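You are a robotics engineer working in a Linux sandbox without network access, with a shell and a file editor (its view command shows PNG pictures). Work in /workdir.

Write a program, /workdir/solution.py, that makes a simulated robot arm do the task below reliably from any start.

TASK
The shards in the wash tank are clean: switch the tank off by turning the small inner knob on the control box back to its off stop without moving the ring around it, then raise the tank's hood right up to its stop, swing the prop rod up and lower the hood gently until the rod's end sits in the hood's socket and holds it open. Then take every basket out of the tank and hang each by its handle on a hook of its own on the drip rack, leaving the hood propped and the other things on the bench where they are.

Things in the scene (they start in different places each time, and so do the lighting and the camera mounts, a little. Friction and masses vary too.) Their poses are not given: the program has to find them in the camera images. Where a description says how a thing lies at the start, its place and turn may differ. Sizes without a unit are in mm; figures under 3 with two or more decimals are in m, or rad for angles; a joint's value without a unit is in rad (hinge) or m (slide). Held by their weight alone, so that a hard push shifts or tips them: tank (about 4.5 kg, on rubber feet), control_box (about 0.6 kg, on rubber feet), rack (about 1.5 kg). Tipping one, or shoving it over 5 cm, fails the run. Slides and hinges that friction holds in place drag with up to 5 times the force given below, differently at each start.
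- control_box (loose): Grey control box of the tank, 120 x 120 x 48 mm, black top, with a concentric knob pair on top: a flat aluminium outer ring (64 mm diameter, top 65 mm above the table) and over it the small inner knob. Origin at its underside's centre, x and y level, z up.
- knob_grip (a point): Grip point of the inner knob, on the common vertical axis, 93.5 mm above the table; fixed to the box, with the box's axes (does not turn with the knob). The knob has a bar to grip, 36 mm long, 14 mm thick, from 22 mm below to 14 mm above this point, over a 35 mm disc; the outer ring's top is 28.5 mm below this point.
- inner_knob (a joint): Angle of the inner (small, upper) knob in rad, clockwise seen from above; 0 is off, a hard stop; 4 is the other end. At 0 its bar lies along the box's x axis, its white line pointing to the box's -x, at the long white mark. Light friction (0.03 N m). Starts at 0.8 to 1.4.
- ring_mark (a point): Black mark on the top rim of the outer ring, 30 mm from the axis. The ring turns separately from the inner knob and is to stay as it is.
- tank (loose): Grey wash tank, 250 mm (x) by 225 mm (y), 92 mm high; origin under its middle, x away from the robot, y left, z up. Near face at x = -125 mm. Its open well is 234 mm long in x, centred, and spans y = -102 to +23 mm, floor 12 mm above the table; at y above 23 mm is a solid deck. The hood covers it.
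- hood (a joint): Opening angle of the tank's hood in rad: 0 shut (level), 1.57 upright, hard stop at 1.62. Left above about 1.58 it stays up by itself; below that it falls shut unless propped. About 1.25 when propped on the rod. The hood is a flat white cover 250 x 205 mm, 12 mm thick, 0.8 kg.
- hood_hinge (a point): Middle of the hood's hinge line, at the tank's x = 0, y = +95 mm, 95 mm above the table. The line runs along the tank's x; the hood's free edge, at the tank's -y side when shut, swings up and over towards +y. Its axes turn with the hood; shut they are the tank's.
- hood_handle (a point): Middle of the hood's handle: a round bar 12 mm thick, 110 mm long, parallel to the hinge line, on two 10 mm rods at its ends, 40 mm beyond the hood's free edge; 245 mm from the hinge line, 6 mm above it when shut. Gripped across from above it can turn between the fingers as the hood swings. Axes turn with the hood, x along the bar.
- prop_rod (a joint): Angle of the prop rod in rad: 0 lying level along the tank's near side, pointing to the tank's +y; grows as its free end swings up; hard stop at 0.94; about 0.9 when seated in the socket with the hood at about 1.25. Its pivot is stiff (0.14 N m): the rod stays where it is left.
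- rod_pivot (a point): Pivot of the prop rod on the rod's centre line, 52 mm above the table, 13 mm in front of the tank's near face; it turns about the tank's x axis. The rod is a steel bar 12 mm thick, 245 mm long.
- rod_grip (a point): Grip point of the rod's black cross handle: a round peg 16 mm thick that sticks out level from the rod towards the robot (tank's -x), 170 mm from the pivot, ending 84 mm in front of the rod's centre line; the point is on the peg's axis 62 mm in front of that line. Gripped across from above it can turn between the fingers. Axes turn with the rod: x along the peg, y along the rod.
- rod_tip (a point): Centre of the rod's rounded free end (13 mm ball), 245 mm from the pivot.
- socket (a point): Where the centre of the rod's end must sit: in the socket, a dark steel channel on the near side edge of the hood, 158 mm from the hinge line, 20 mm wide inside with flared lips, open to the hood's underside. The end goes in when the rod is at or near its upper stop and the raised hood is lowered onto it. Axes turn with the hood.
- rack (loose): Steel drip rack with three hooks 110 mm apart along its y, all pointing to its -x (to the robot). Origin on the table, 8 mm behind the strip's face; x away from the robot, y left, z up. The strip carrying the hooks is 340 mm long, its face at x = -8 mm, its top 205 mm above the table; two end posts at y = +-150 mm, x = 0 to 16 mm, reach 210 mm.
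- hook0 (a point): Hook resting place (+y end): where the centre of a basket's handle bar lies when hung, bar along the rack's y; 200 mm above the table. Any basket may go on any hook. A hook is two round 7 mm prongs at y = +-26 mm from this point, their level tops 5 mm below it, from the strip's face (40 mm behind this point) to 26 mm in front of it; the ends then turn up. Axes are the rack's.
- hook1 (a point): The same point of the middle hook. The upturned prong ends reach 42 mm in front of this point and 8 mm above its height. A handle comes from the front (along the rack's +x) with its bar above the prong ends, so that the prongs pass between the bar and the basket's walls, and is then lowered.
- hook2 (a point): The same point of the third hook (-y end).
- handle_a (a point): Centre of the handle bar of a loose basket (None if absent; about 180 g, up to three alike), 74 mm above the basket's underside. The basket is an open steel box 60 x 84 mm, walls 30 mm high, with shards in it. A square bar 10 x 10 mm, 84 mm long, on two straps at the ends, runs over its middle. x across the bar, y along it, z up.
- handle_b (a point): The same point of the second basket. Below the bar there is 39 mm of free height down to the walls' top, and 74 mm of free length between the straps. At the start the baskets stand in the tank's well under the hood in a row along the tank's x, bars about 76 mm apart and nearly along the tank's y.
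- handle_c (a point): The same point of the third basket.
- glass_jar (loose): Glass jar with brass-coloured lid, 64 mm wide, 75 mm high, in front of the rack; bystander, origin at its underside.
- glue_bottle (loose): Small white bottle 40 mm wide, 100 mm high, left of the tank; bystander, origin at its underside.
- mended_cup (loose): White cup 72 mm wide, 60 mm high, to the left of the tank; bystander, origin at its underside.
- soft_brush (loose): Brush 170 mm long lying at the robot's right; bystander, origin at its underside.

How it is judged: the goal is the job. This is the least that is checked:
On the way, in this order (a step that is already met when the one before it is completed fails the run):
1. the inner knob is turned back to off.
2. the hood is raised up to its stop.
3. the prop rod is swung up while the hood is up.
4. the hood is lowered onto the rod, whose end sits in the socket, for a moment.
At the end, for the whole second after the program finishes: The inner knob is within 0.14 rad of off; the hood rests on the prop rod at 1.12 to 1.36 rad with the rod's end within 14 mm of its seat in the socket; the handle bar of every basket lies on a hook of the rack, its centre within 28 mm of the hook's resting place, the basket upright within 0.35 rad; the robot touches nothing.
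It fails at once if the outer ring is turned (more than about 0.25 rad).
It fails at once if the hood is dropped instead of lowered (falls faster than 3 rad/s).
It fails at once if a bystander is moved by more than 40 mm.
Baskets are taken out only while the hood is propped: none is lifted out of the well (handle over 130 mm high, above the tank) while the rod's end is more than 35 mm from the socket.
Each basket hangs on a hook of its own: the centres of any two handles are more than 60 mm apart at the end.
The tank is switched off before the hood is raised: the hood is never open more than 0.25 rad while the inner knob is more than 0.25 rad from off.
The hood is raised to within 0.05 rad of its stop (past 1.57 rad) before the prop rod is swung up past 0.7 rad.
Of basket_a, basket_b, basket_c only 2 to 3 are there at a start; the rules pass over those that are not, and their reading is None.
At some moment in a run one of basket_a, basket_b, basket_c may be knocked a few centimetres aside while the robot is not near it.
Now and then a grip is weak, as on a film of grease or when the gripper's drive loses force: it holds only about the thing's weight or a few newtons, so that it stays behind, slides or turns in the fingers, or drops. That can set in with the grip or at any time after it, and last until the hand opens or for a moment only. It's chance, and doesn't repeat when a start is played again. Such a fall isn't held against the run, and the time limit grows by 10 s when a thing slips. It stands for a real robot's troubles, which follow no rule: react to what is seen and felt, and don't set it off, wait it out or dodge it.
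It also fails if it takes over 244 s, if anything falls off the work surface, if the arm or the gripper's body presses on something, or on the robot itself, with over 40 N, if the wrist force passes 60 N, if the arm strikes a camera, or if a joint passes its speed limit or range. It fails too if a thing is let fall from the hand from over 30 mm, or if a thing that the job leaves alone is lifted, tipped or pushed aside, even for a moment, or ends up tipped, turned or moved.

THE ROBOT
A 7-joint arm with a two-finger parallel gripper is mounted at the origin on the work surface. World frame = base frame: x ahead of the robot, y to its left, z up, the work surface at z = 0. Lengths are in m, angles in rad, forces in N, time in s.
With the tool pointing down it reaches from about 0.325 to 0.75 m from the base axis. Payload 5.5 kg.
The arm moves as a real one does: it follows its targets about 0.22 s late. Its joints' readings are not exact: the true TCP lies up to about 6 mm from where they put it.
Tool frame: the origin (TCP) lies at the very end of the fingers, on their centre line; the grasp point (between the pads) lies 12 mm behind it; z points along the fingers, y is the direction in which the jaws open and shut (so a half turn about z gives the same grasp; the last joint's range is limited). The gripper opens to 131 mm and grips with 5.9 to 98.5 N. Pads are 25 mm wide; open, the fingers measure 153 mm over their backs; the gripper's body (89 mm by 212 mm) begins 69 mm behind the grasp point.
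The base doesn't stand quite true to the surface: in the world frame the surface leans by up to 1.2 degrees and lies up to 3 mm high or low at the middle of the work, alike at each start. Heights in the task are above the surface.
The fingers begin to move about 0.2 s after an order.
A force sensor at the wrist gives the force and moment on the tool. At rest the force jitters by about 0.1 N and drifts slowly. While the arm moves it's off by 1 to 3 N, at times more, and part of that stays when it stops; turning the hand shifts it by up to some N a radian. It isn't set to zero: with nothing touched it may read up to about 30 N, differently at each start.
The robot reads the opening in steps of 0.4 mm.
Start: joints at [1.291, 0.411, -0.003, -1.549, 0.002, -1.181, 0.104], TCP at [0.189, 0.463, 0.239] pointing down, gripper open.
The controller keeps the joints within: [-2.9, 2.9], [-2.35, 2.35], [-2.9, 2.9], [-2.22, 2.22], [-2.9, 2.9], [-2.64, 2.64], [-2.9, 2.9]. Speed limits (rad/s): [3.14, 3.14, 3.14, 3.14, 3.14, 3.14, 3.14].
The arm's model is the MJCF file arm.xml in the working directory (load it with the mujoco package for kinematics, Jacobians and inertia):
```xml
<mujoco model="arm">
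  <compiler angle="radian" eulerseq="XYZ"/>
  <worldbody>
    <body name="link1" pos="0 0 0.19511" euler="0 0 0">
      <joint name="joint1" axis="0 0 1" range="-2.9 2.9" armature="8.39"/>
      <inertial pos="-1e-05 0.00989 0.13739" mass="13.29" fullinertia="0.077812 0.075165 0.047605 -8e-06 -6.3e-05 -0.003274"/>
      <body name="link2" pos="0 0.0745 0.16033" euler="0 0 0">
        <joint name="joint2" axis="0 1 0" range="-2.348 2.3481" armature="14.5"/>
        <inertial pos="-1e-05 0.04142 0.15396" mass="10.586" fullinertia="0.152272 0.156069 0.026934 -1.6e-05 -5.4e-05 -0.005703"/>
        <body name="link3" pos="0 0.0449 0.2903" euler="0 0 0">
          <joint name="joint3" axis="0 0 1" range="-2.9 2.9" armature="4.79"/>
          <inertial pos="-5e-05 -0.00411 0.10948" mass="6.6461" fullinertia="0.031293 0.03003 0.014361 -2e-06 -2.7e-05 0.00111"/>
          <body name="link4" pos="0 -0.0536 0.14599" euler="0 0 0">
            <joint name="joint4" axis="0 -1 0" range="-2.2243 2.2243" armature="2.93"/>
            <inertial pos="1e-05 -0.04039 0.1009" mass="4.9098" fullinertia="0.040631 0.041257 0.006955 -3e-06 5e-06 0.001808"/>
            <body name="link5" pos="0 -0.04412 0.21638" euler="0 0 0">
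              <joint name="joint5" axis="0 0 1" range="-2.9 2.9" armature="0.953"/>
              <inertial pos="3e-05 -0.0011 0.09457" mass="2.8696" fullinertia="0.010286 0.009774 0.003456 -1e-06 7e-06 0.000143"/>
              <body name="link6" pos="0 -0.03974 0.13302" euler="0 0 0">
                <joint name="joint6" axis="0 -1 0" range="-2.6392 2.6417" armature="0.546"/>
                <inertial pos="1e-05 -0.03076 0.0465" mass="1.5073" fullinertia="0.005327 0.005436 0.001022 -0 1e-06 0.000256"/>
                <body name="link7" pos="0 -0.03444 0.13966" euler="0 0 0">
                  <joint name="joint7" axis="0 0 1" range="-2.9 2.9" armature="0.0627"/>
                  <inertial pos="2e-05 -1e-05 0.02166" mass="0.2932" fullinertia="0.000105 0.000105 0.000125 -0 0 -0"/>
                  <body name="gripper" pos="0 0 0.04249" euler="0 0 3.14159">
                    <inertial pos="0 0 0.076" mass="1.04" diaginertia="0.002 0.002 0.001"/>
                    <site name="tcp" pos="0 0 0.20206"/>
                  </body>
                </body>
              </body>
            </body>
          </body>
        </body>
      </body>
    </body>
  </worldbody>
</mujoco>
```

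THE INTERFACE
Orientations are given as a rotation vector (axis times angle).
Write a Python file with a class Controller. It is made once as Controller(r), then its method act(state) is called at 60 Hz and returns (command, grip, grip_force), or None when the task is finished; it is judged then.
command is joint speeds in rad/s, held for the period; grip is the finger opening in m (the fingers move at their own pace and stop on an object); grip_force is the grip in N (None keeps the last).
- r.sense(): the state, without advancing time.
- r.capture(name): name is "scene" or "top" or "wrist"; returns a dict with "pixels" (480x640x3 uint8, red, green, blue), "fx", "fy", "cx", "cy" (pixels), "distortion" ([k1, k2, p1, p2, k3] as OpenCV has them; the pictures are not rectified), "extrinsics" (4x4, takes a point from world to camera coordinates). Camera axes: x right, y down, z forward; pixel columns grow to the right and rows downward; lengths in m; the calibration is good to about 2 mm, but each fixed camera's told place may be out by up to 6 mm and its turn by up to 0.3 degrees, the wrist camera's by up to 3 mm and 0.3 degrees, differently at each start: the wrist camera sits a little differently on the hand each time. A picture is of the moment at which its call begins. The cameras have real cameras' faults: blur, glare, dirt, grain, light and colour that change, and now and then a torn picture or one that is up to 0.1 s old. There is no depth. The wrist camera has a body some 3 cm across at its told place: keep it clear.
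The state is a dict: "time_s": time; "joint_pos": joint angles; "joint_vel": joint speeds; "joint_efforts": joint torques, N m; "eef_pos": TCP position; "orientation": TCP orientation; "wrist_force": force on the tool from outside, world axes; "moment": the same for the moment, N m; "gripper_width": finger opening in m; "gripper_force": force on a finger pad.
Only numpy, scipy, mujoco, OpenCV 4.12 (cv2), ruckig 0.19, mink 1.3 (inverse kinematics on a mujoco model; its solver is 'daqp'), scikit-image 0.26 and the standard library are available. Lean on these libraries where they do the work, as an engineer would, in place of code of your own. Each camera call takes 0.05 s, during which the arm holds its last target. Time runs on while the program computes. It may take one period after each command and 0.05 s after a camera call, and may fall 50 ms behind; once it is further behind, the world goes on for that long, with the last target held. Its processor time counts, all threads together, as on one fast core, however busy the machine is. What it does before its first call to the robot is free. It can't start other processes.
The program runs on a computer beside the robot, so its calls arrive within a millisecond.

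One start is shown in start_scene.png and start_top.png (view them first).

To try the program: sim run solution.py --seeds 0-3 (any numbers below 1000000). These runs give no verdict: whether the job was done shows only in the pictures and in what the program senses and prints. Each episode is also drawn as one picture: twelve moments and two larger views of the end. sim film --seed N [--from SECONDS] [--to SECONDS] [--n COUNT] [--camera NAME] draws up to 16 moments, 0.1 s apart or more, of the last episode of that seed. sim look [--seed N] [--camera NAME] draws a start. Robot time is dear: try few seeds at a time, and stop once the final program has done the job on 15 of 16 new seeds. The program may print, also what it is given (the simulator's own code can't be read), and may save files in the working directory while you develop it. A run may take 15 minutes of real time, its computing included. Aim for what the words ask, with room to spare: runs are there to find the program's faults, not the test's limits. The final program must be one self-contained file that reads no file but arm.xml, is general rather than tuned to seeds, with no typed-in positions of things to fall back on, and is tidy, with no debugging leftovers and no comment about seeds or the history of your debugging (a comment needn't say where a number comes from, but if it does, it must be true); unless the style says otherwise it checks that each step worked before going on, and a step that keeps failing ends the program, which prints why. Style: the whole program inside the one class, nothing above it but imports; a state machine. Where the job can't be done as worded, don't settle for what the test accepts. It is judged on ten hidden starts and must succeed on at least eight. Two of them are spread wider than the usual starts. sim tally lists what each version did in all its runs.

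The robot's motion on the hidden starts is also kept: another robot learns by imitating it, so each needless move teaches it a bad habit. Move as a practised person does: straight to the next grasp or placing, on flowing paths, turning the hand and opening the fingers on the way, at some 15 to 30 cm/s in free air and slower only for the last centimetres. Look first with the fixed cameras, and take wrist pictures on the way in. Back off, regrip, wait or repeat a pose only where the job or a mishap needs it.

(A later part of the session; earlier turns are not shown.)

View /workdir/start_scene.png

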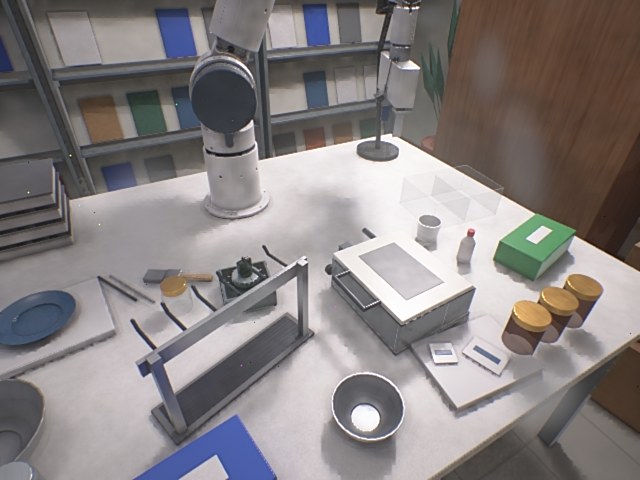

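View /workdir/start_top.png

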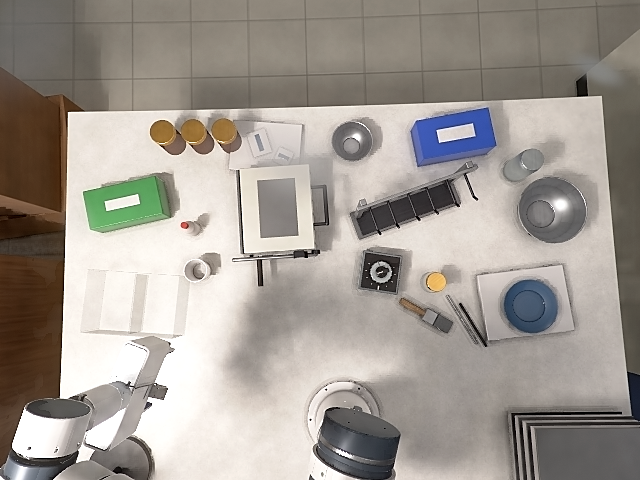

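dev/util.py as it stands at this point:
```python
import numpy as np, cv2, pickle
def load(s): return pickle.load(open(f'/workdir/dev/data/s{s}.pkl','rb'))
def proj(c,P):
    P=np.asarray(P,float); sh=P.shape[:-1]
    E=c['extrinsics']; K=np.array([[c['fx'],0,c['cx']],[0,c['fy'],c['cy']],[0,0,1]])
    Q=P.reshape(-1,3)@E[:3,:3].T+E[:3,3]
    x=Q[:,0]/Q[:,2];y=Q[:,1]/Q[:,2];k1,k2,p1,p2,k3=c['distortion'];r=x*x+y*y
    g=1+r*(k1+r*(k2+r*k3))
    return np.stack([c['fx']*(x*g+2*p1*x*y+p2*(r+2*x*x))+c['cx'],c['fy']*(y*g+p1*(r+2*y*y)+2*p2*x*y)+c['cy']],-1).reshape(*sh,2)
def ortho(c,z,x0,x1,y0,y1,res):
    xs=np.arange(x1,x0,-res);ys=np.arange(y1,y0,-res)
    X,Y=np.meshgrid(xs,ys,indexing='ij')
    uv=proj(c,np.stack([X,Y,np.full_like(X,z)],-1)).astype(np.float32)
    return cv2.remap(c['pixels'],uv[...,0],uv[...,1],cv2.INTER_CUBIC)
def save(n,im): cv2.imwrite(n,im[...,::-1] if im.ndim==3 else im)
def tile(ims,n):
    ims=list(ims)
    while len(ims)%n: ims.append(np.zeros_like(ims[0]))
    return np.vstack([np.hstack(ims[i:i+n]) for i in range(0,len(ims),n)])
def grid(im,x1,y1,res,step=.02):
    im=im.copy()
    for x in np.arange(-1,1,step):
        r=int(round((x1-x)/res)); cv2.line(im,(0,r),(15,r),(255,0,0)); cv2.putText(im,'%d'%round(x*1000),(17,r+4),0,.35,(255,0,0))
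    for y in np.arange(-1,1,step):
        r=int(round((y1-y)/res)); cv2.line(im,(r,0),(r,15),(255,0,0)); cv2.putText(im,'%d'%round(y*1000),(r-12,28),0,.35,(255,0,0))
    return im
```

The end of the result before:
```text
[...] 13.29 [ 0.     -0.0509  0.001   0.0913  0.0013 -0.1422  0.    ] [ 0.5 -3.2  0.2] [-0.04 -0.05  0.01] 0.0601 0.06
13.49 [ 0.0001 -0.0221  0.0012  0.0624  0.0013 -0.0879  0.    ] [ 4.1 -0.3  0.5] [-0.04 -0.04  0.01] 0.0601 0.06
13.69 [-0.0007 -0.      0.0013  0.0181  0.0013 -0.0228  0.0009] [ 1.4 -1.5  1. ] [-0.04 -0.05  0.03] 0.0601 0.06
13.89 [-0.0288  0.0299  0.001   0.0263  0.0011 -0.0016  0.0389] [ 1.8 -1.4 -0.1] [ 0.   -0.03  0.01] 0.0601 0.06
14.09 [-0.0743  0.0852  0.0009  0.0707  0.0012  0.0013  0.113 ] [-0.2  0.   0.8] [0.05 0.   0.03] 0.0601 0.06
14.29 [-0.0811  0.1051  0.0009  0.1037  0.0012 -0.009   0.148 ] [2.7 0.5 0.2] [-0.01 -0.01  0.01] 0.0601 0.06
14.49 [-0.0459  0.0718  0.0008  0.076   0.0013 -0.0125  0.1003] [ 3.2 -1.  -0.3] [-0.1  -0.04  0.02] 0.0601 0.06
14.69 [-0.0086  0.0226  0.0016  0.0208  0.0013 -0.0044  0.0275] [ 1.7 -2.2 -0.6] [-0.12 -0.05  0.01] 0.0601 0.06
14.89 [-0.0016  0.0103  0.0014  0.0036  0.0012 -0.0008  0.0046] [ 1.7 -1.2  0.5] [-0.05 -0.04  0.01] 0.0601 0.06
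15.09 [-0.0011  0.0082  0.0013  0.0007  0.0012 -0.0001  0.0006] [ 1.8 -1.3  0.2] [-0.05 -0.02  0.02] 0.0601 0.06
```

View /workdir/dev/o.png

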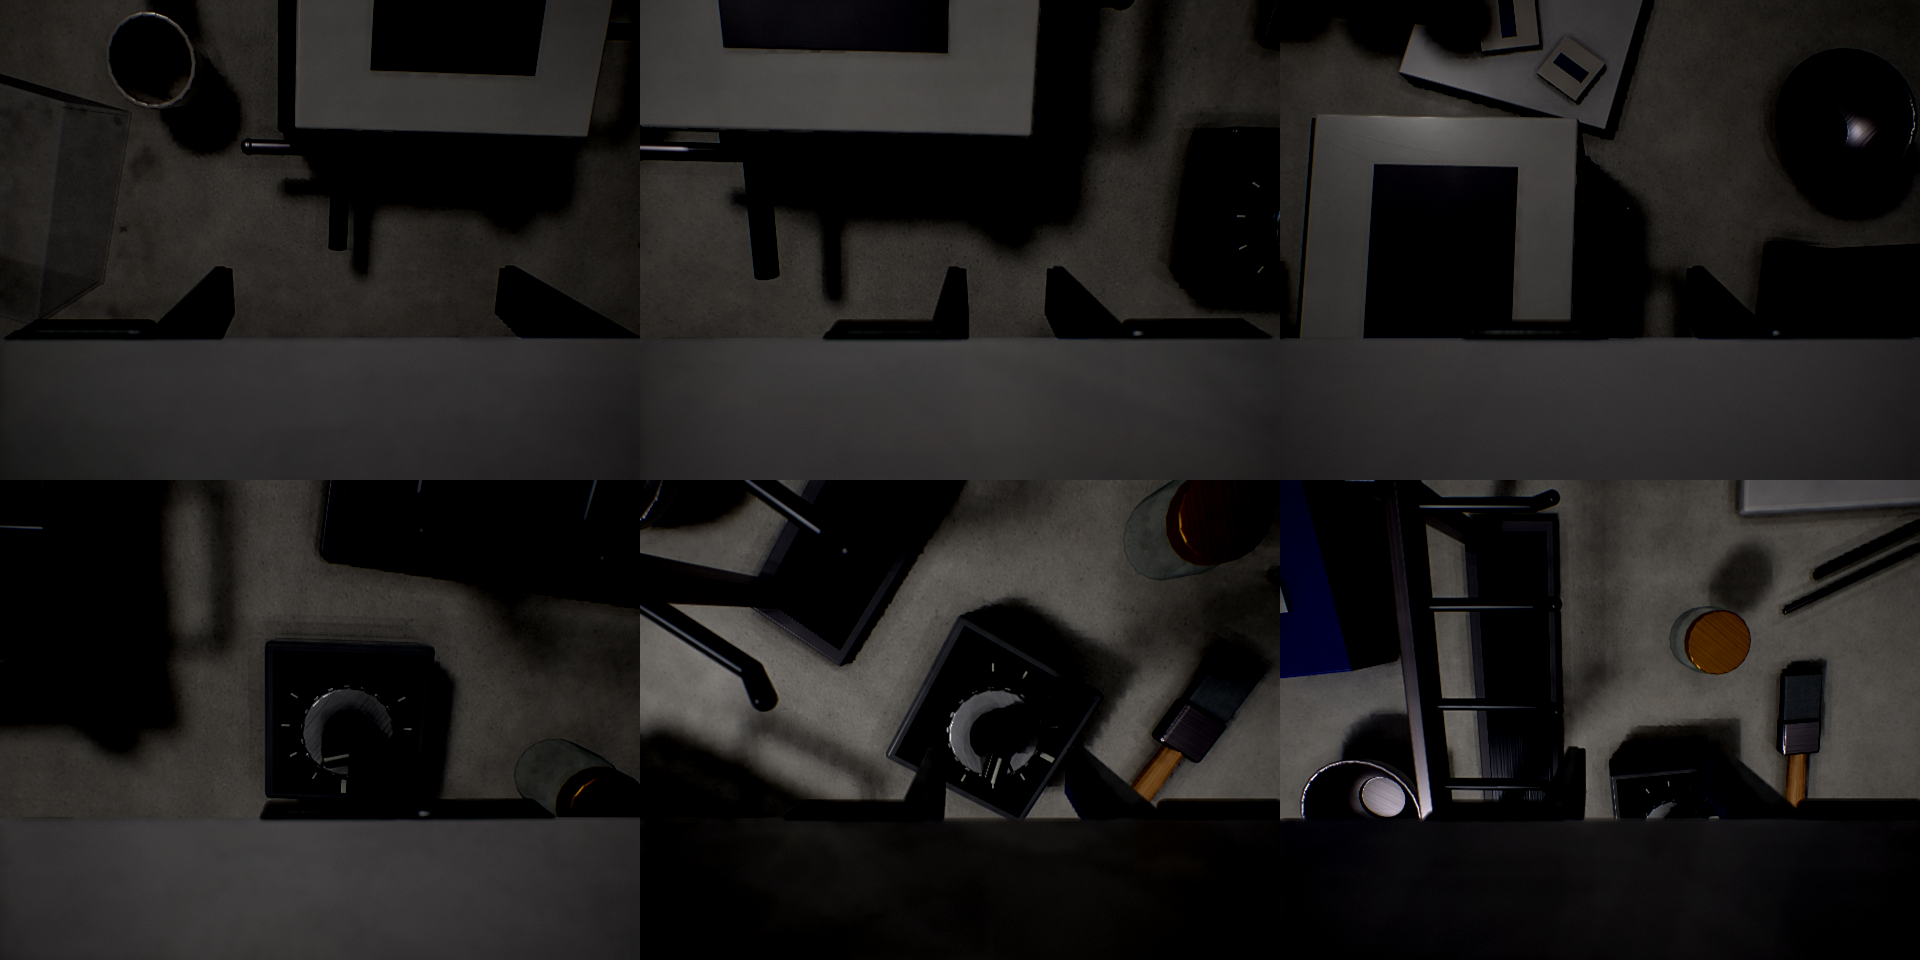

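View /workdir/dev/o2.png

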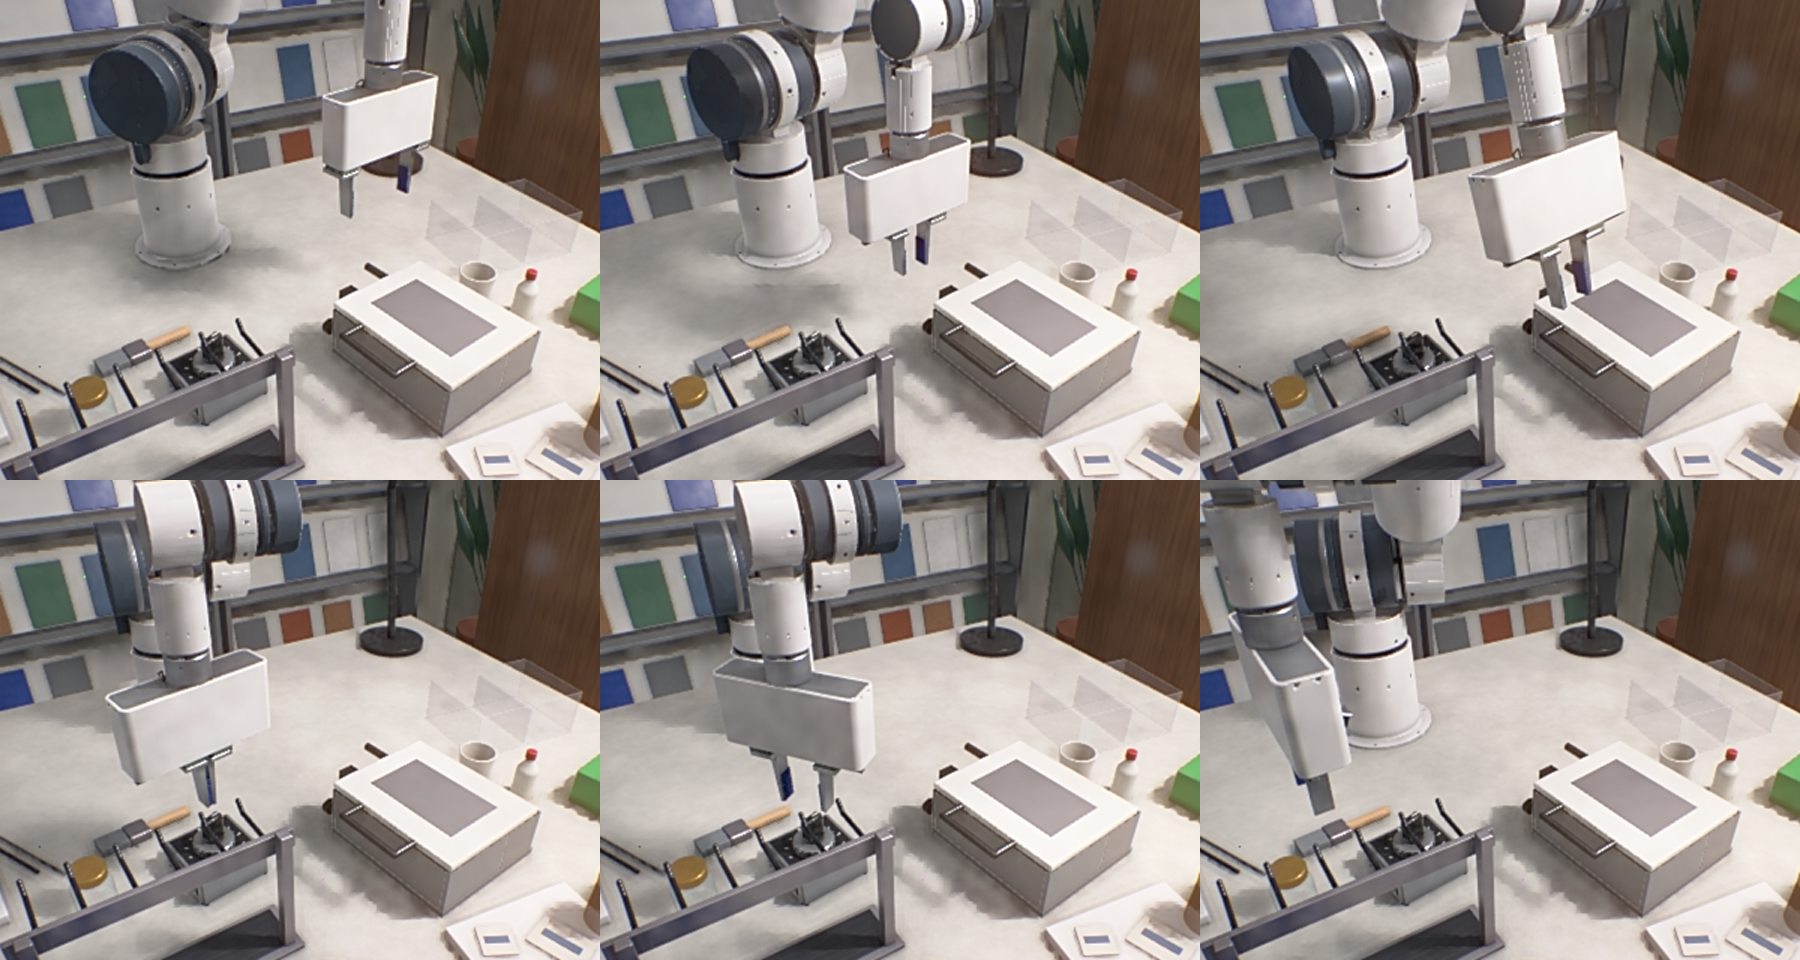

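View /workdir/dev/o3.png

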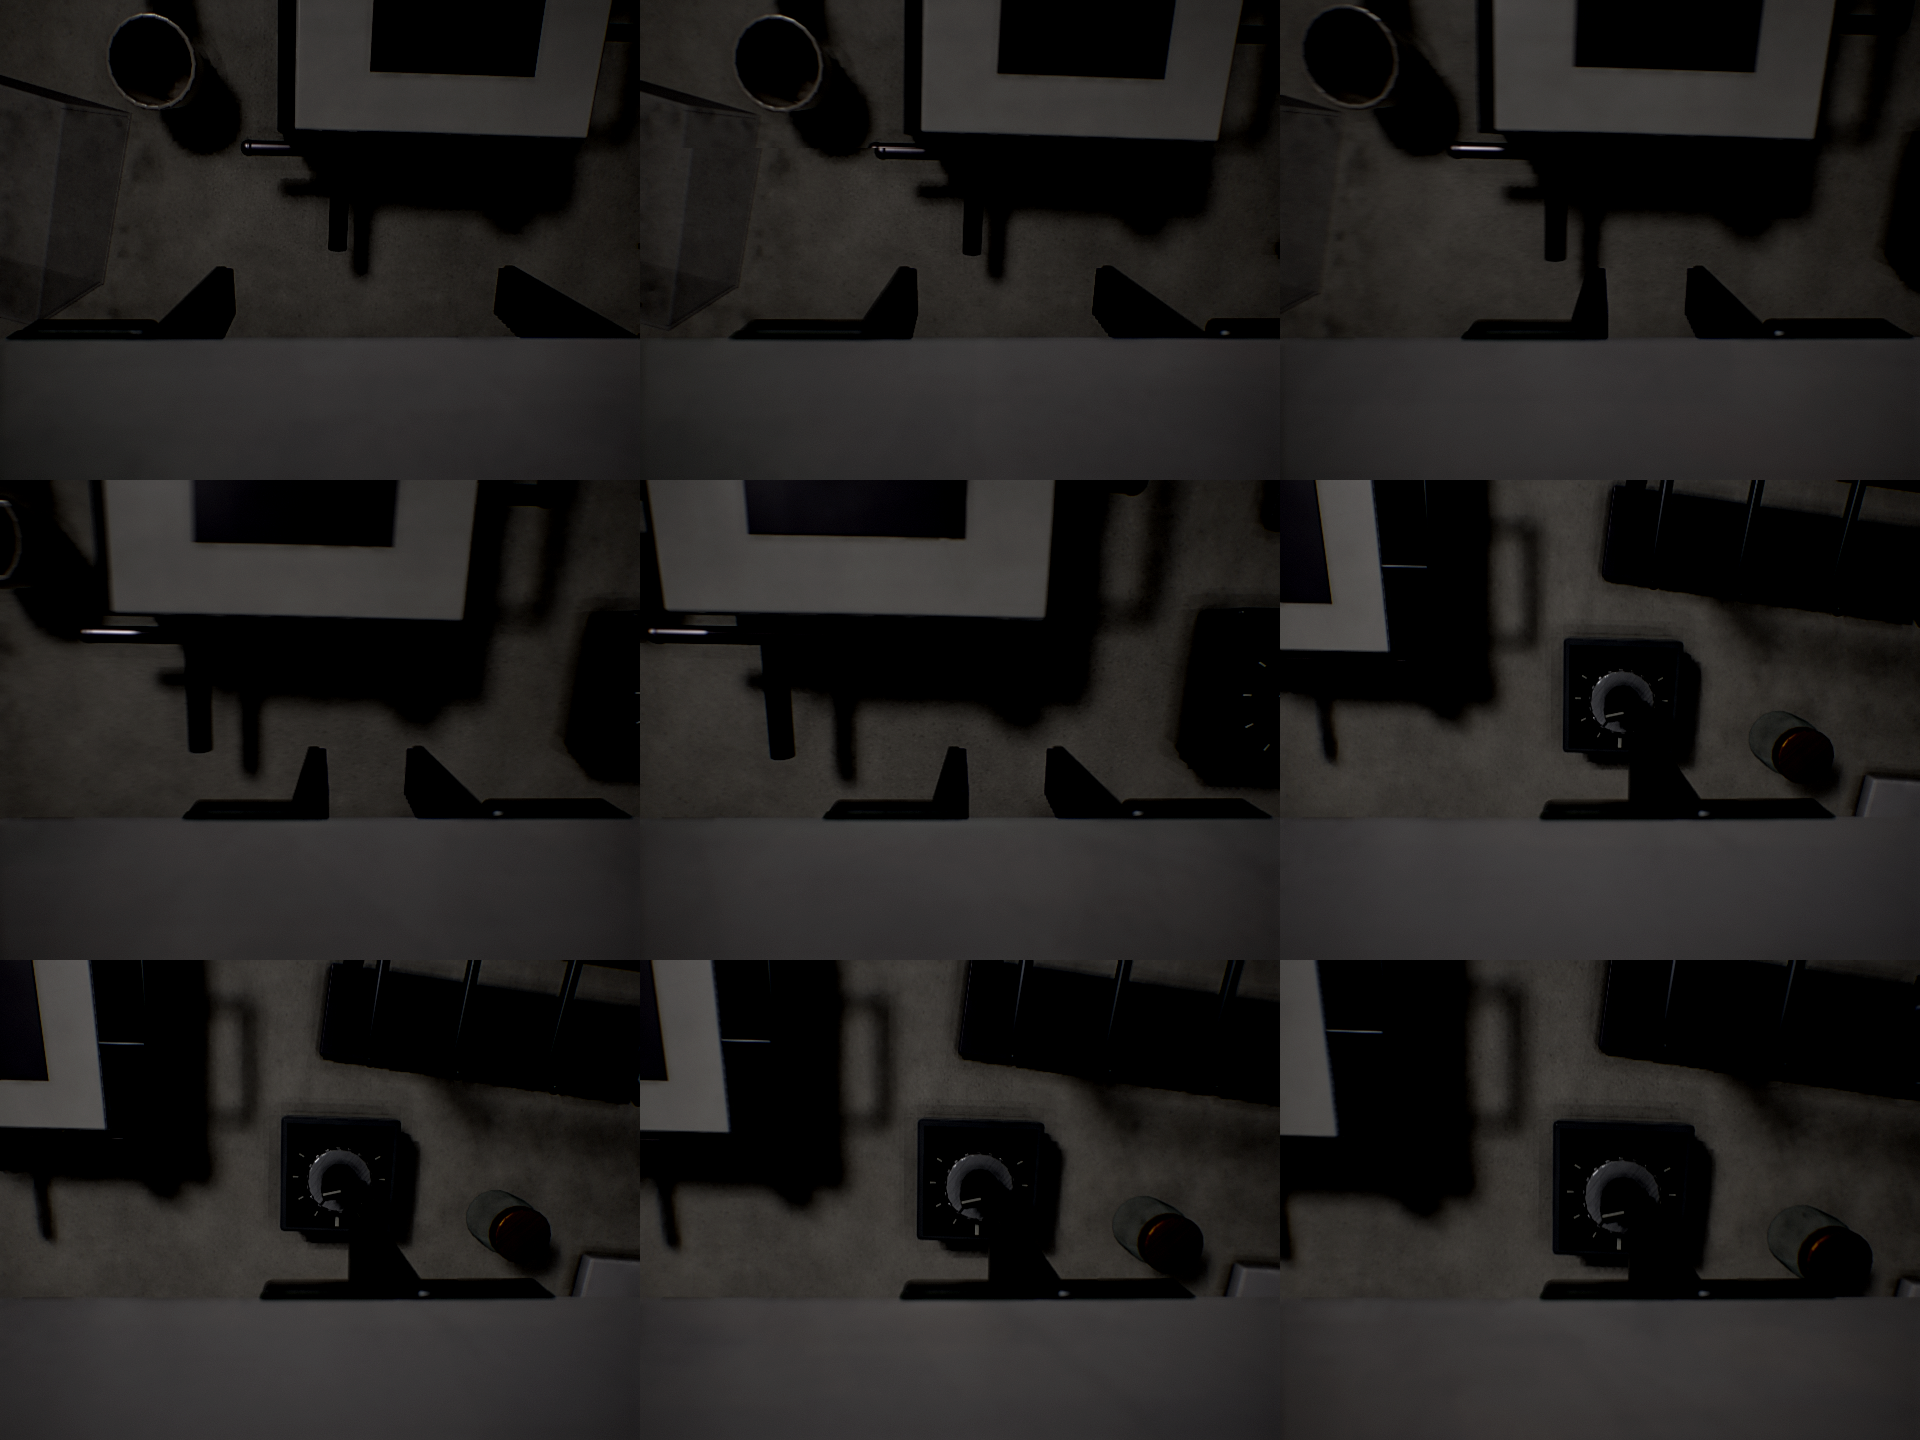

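```bash
cd /workdir/dev; python - <<'E'
from util import *
from scipy.optimize import least_squares
from scipy.spatial.transform import Rotation as Rot
save('o.png',tile([cv2.resize(load(s)['wrist'][2]['pixels'],None,fx=.5,fy=.5,interpolation=cv2.INTER_AREA) for s in range(24)],6))
save('o2.png',tile([load(s)['scene'][2]['pixels'][180:460,100:540] for s in range(24)],4))
log,pics=pickle.load(open('data/ex.pkl','rb'))
save('o3.png',tile([(255*(c['pixels']/255)**.4).astype(np.uint8) for t,n,s,c in pics if n=='wrist' and t!='mv'],3))
np.set_printoptions(precision=4,suppress=True,linewidth=200)
T=np.array([l[0]['time_s'] for l in log]);Q=np.array([l[0]['joint_pos'] for l in log]);C=np.array([l[2] for l in log])
t=np.arange(0,T[-1],1/600)
from scipy.signal import lfilter
for j in [0,1,3,5,6]:
    c=C[np.searchsorted(T,t,side='right')-1,j]
    def f(p):
        y=c-c[0]
        for tau in p[1:3]:
            a=np.exp(-1/600/abs(tau)); y=lfilter([1-a],[1,-a],y)
        return (np.interp(T-p[0],t,y)+c[0]+p[3]-Q[:,j])[T>2]
    r=least_squares(f,[.1,.08,.04,0]);print(j,r.x,r.fun.std())
for tag,n,s,c in pics:
    if n=='wrist':
        M=np.eye(4);M[:3,:3]=Rot.from_rotvec(s['orientation']).as_matrix();M[:3,3]=s['eef_pos']
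        X=np.linalg.inv(M)@np.linalg.inv(c['extrinsics']);print(tag,X[:3,3],Rot.from_matrix(X[:3,:3]).as_rotvec())
print(X)
print(np.array([load(s)['state']['joint_pos'] for s in range(8)]))
print(np.array([np.linalg.inv(load(s)['wrist'][0]['extrinsics'])[:3,3] for s in range(8)]))
print((Q-C)[[165,280,900 if len(Q)>900 else -1]])
E
```

View /workdir/dev/o.png

View /workdir/dev/o2.png

View /workdir/dev/o3.png

```text
0 [0.0826 0.0687 0.0687 0.0001] 0.0011565042806924843
1 [ 0.1374  0.1023  0.0005 -0.0066] 0.00246925488193803
3 [0.1122 0.1188 0.0018 0.0006] 0.001721527478762246
5 [ 0.0706  0.1132 -0.0428 -0.0005] 0.0016329897543151597
6 [0.0615 0.1167 0.0445 0.0003] 0.0013700302998372338
peg [ 0.0725 -0.0221 -0.1814] [-0.1955 -0.1939  1.5633]
mv [ 0.0725 -0.0221 -0.1814] [-0.1954 -0.1939  1.5633]
mv [ 0.0725 -0.0221 -0.1814] [-0.1955 -0.1939  1.5633]
mv [ 0.0725 -0.0221 -0.1814] [-0.1955 -0.1939  1.5633]
mv [ 0.0725 -0.0221 -0.1814] [-0.1955 -0.1939  1.5632]
mv [ 0.0725 -0.0221 -0.1814] [-0.1955 -0.1939  1.5632]
pivot [ 0.0725 -0.0221 -0.1814] [-0.1955 -0.1939  1.5632]
handle [ 0.0725 -0.0221 -0.1814] [-0.1955 -0.1939  1.5633]
mv [ 0.0725 -0.0221 -0.1814] [-0.1955 -0.1939  1.5632]
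mv [ 0.0725 -0.0221 -0.1814] [-0.1955 -0.1939  1.5633]
mv [ 0.0725 -0.0221 -0.1814] [-0.1955 -0.1939  1.5633]
mv [ 0.0725 -0.0221 -0.1814] [-0.1955 -0.1939  1.5632]
mv [ 0.0725 -0.0221 -0.1814] [-0.1955 -0.1939  1.5632]
box [ 0.0725 -0.0221 -0.1814] [-0.1955 -0.1939  1.5633]
box2 [ 0.0725 -0.0221 -0.1814] [-0.1955 -0.1939  1.5633]
rack [ 0.0725 -0.0221 -0.1814] [-0.1955 -0.1939  1.5633]
[[-0.0011 -0.9694 -0.2454  0.0725]
 [ 1.     -0.0014  0.0009 -0.0221]
 [-0.0012 -0.2454  0.9694 -0.1814]
 [ 0.      0.      0.      1.    ]]
[[ 1.2907  0.4181 -0.0021 -1.5493  0.0028 -1.1811  0.1039]
 [ 1.2907  0.4181 -0.0021 -1.5493  0.0028 -1.1811  0.1039]
 [ 1.2907  0.4181 -0.0021 -1.5493  0.0027 -1.1811  0.1039]
 [ 1.2907  0.4181 -0.0021 -1.5493  0.0028 -1.1811  0.1039]
 [ 1.2907  0.4181 -0.0021 -1.5493  0.0028 -1.1811  0.1039]
 [ 1.2907  0.4181 -0.0021 -1.5493  0.0028 -1.1811  0.1039]
 [ 1.2907  0.4181 -0.0021 -1.5493  0.0027 -1.1811  0.1039]
 [ 1.2907  0.4181 -0.0021 -1.5493  0.0028 -1.1811  0.1039]]
[[0.1954 0.539  0.4159]
 [0.1954 0.539  0.4159]
 [0.1954 0.539  0.4159]
 [0.1954 0.539  0.4159]
 [0.1953 0.539  0.4159]
 [0.1954 0.539  0.4159]
 [0.1954 0.539  0.4159]
 [0.1953 0.539  0.4159]]
[[ 0.0015 -0.0066 -0.0012  0.0015 -0.0018 -0.0014  0.0015]
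 [ 0.0086  0.0174 -0.0011 -0.1132 -0.0018  0.1264  0.0085]
 [ 0.0004 -0.0073 -0.0014 -0.0001 -0.0012  0.     -0.0001]]
```

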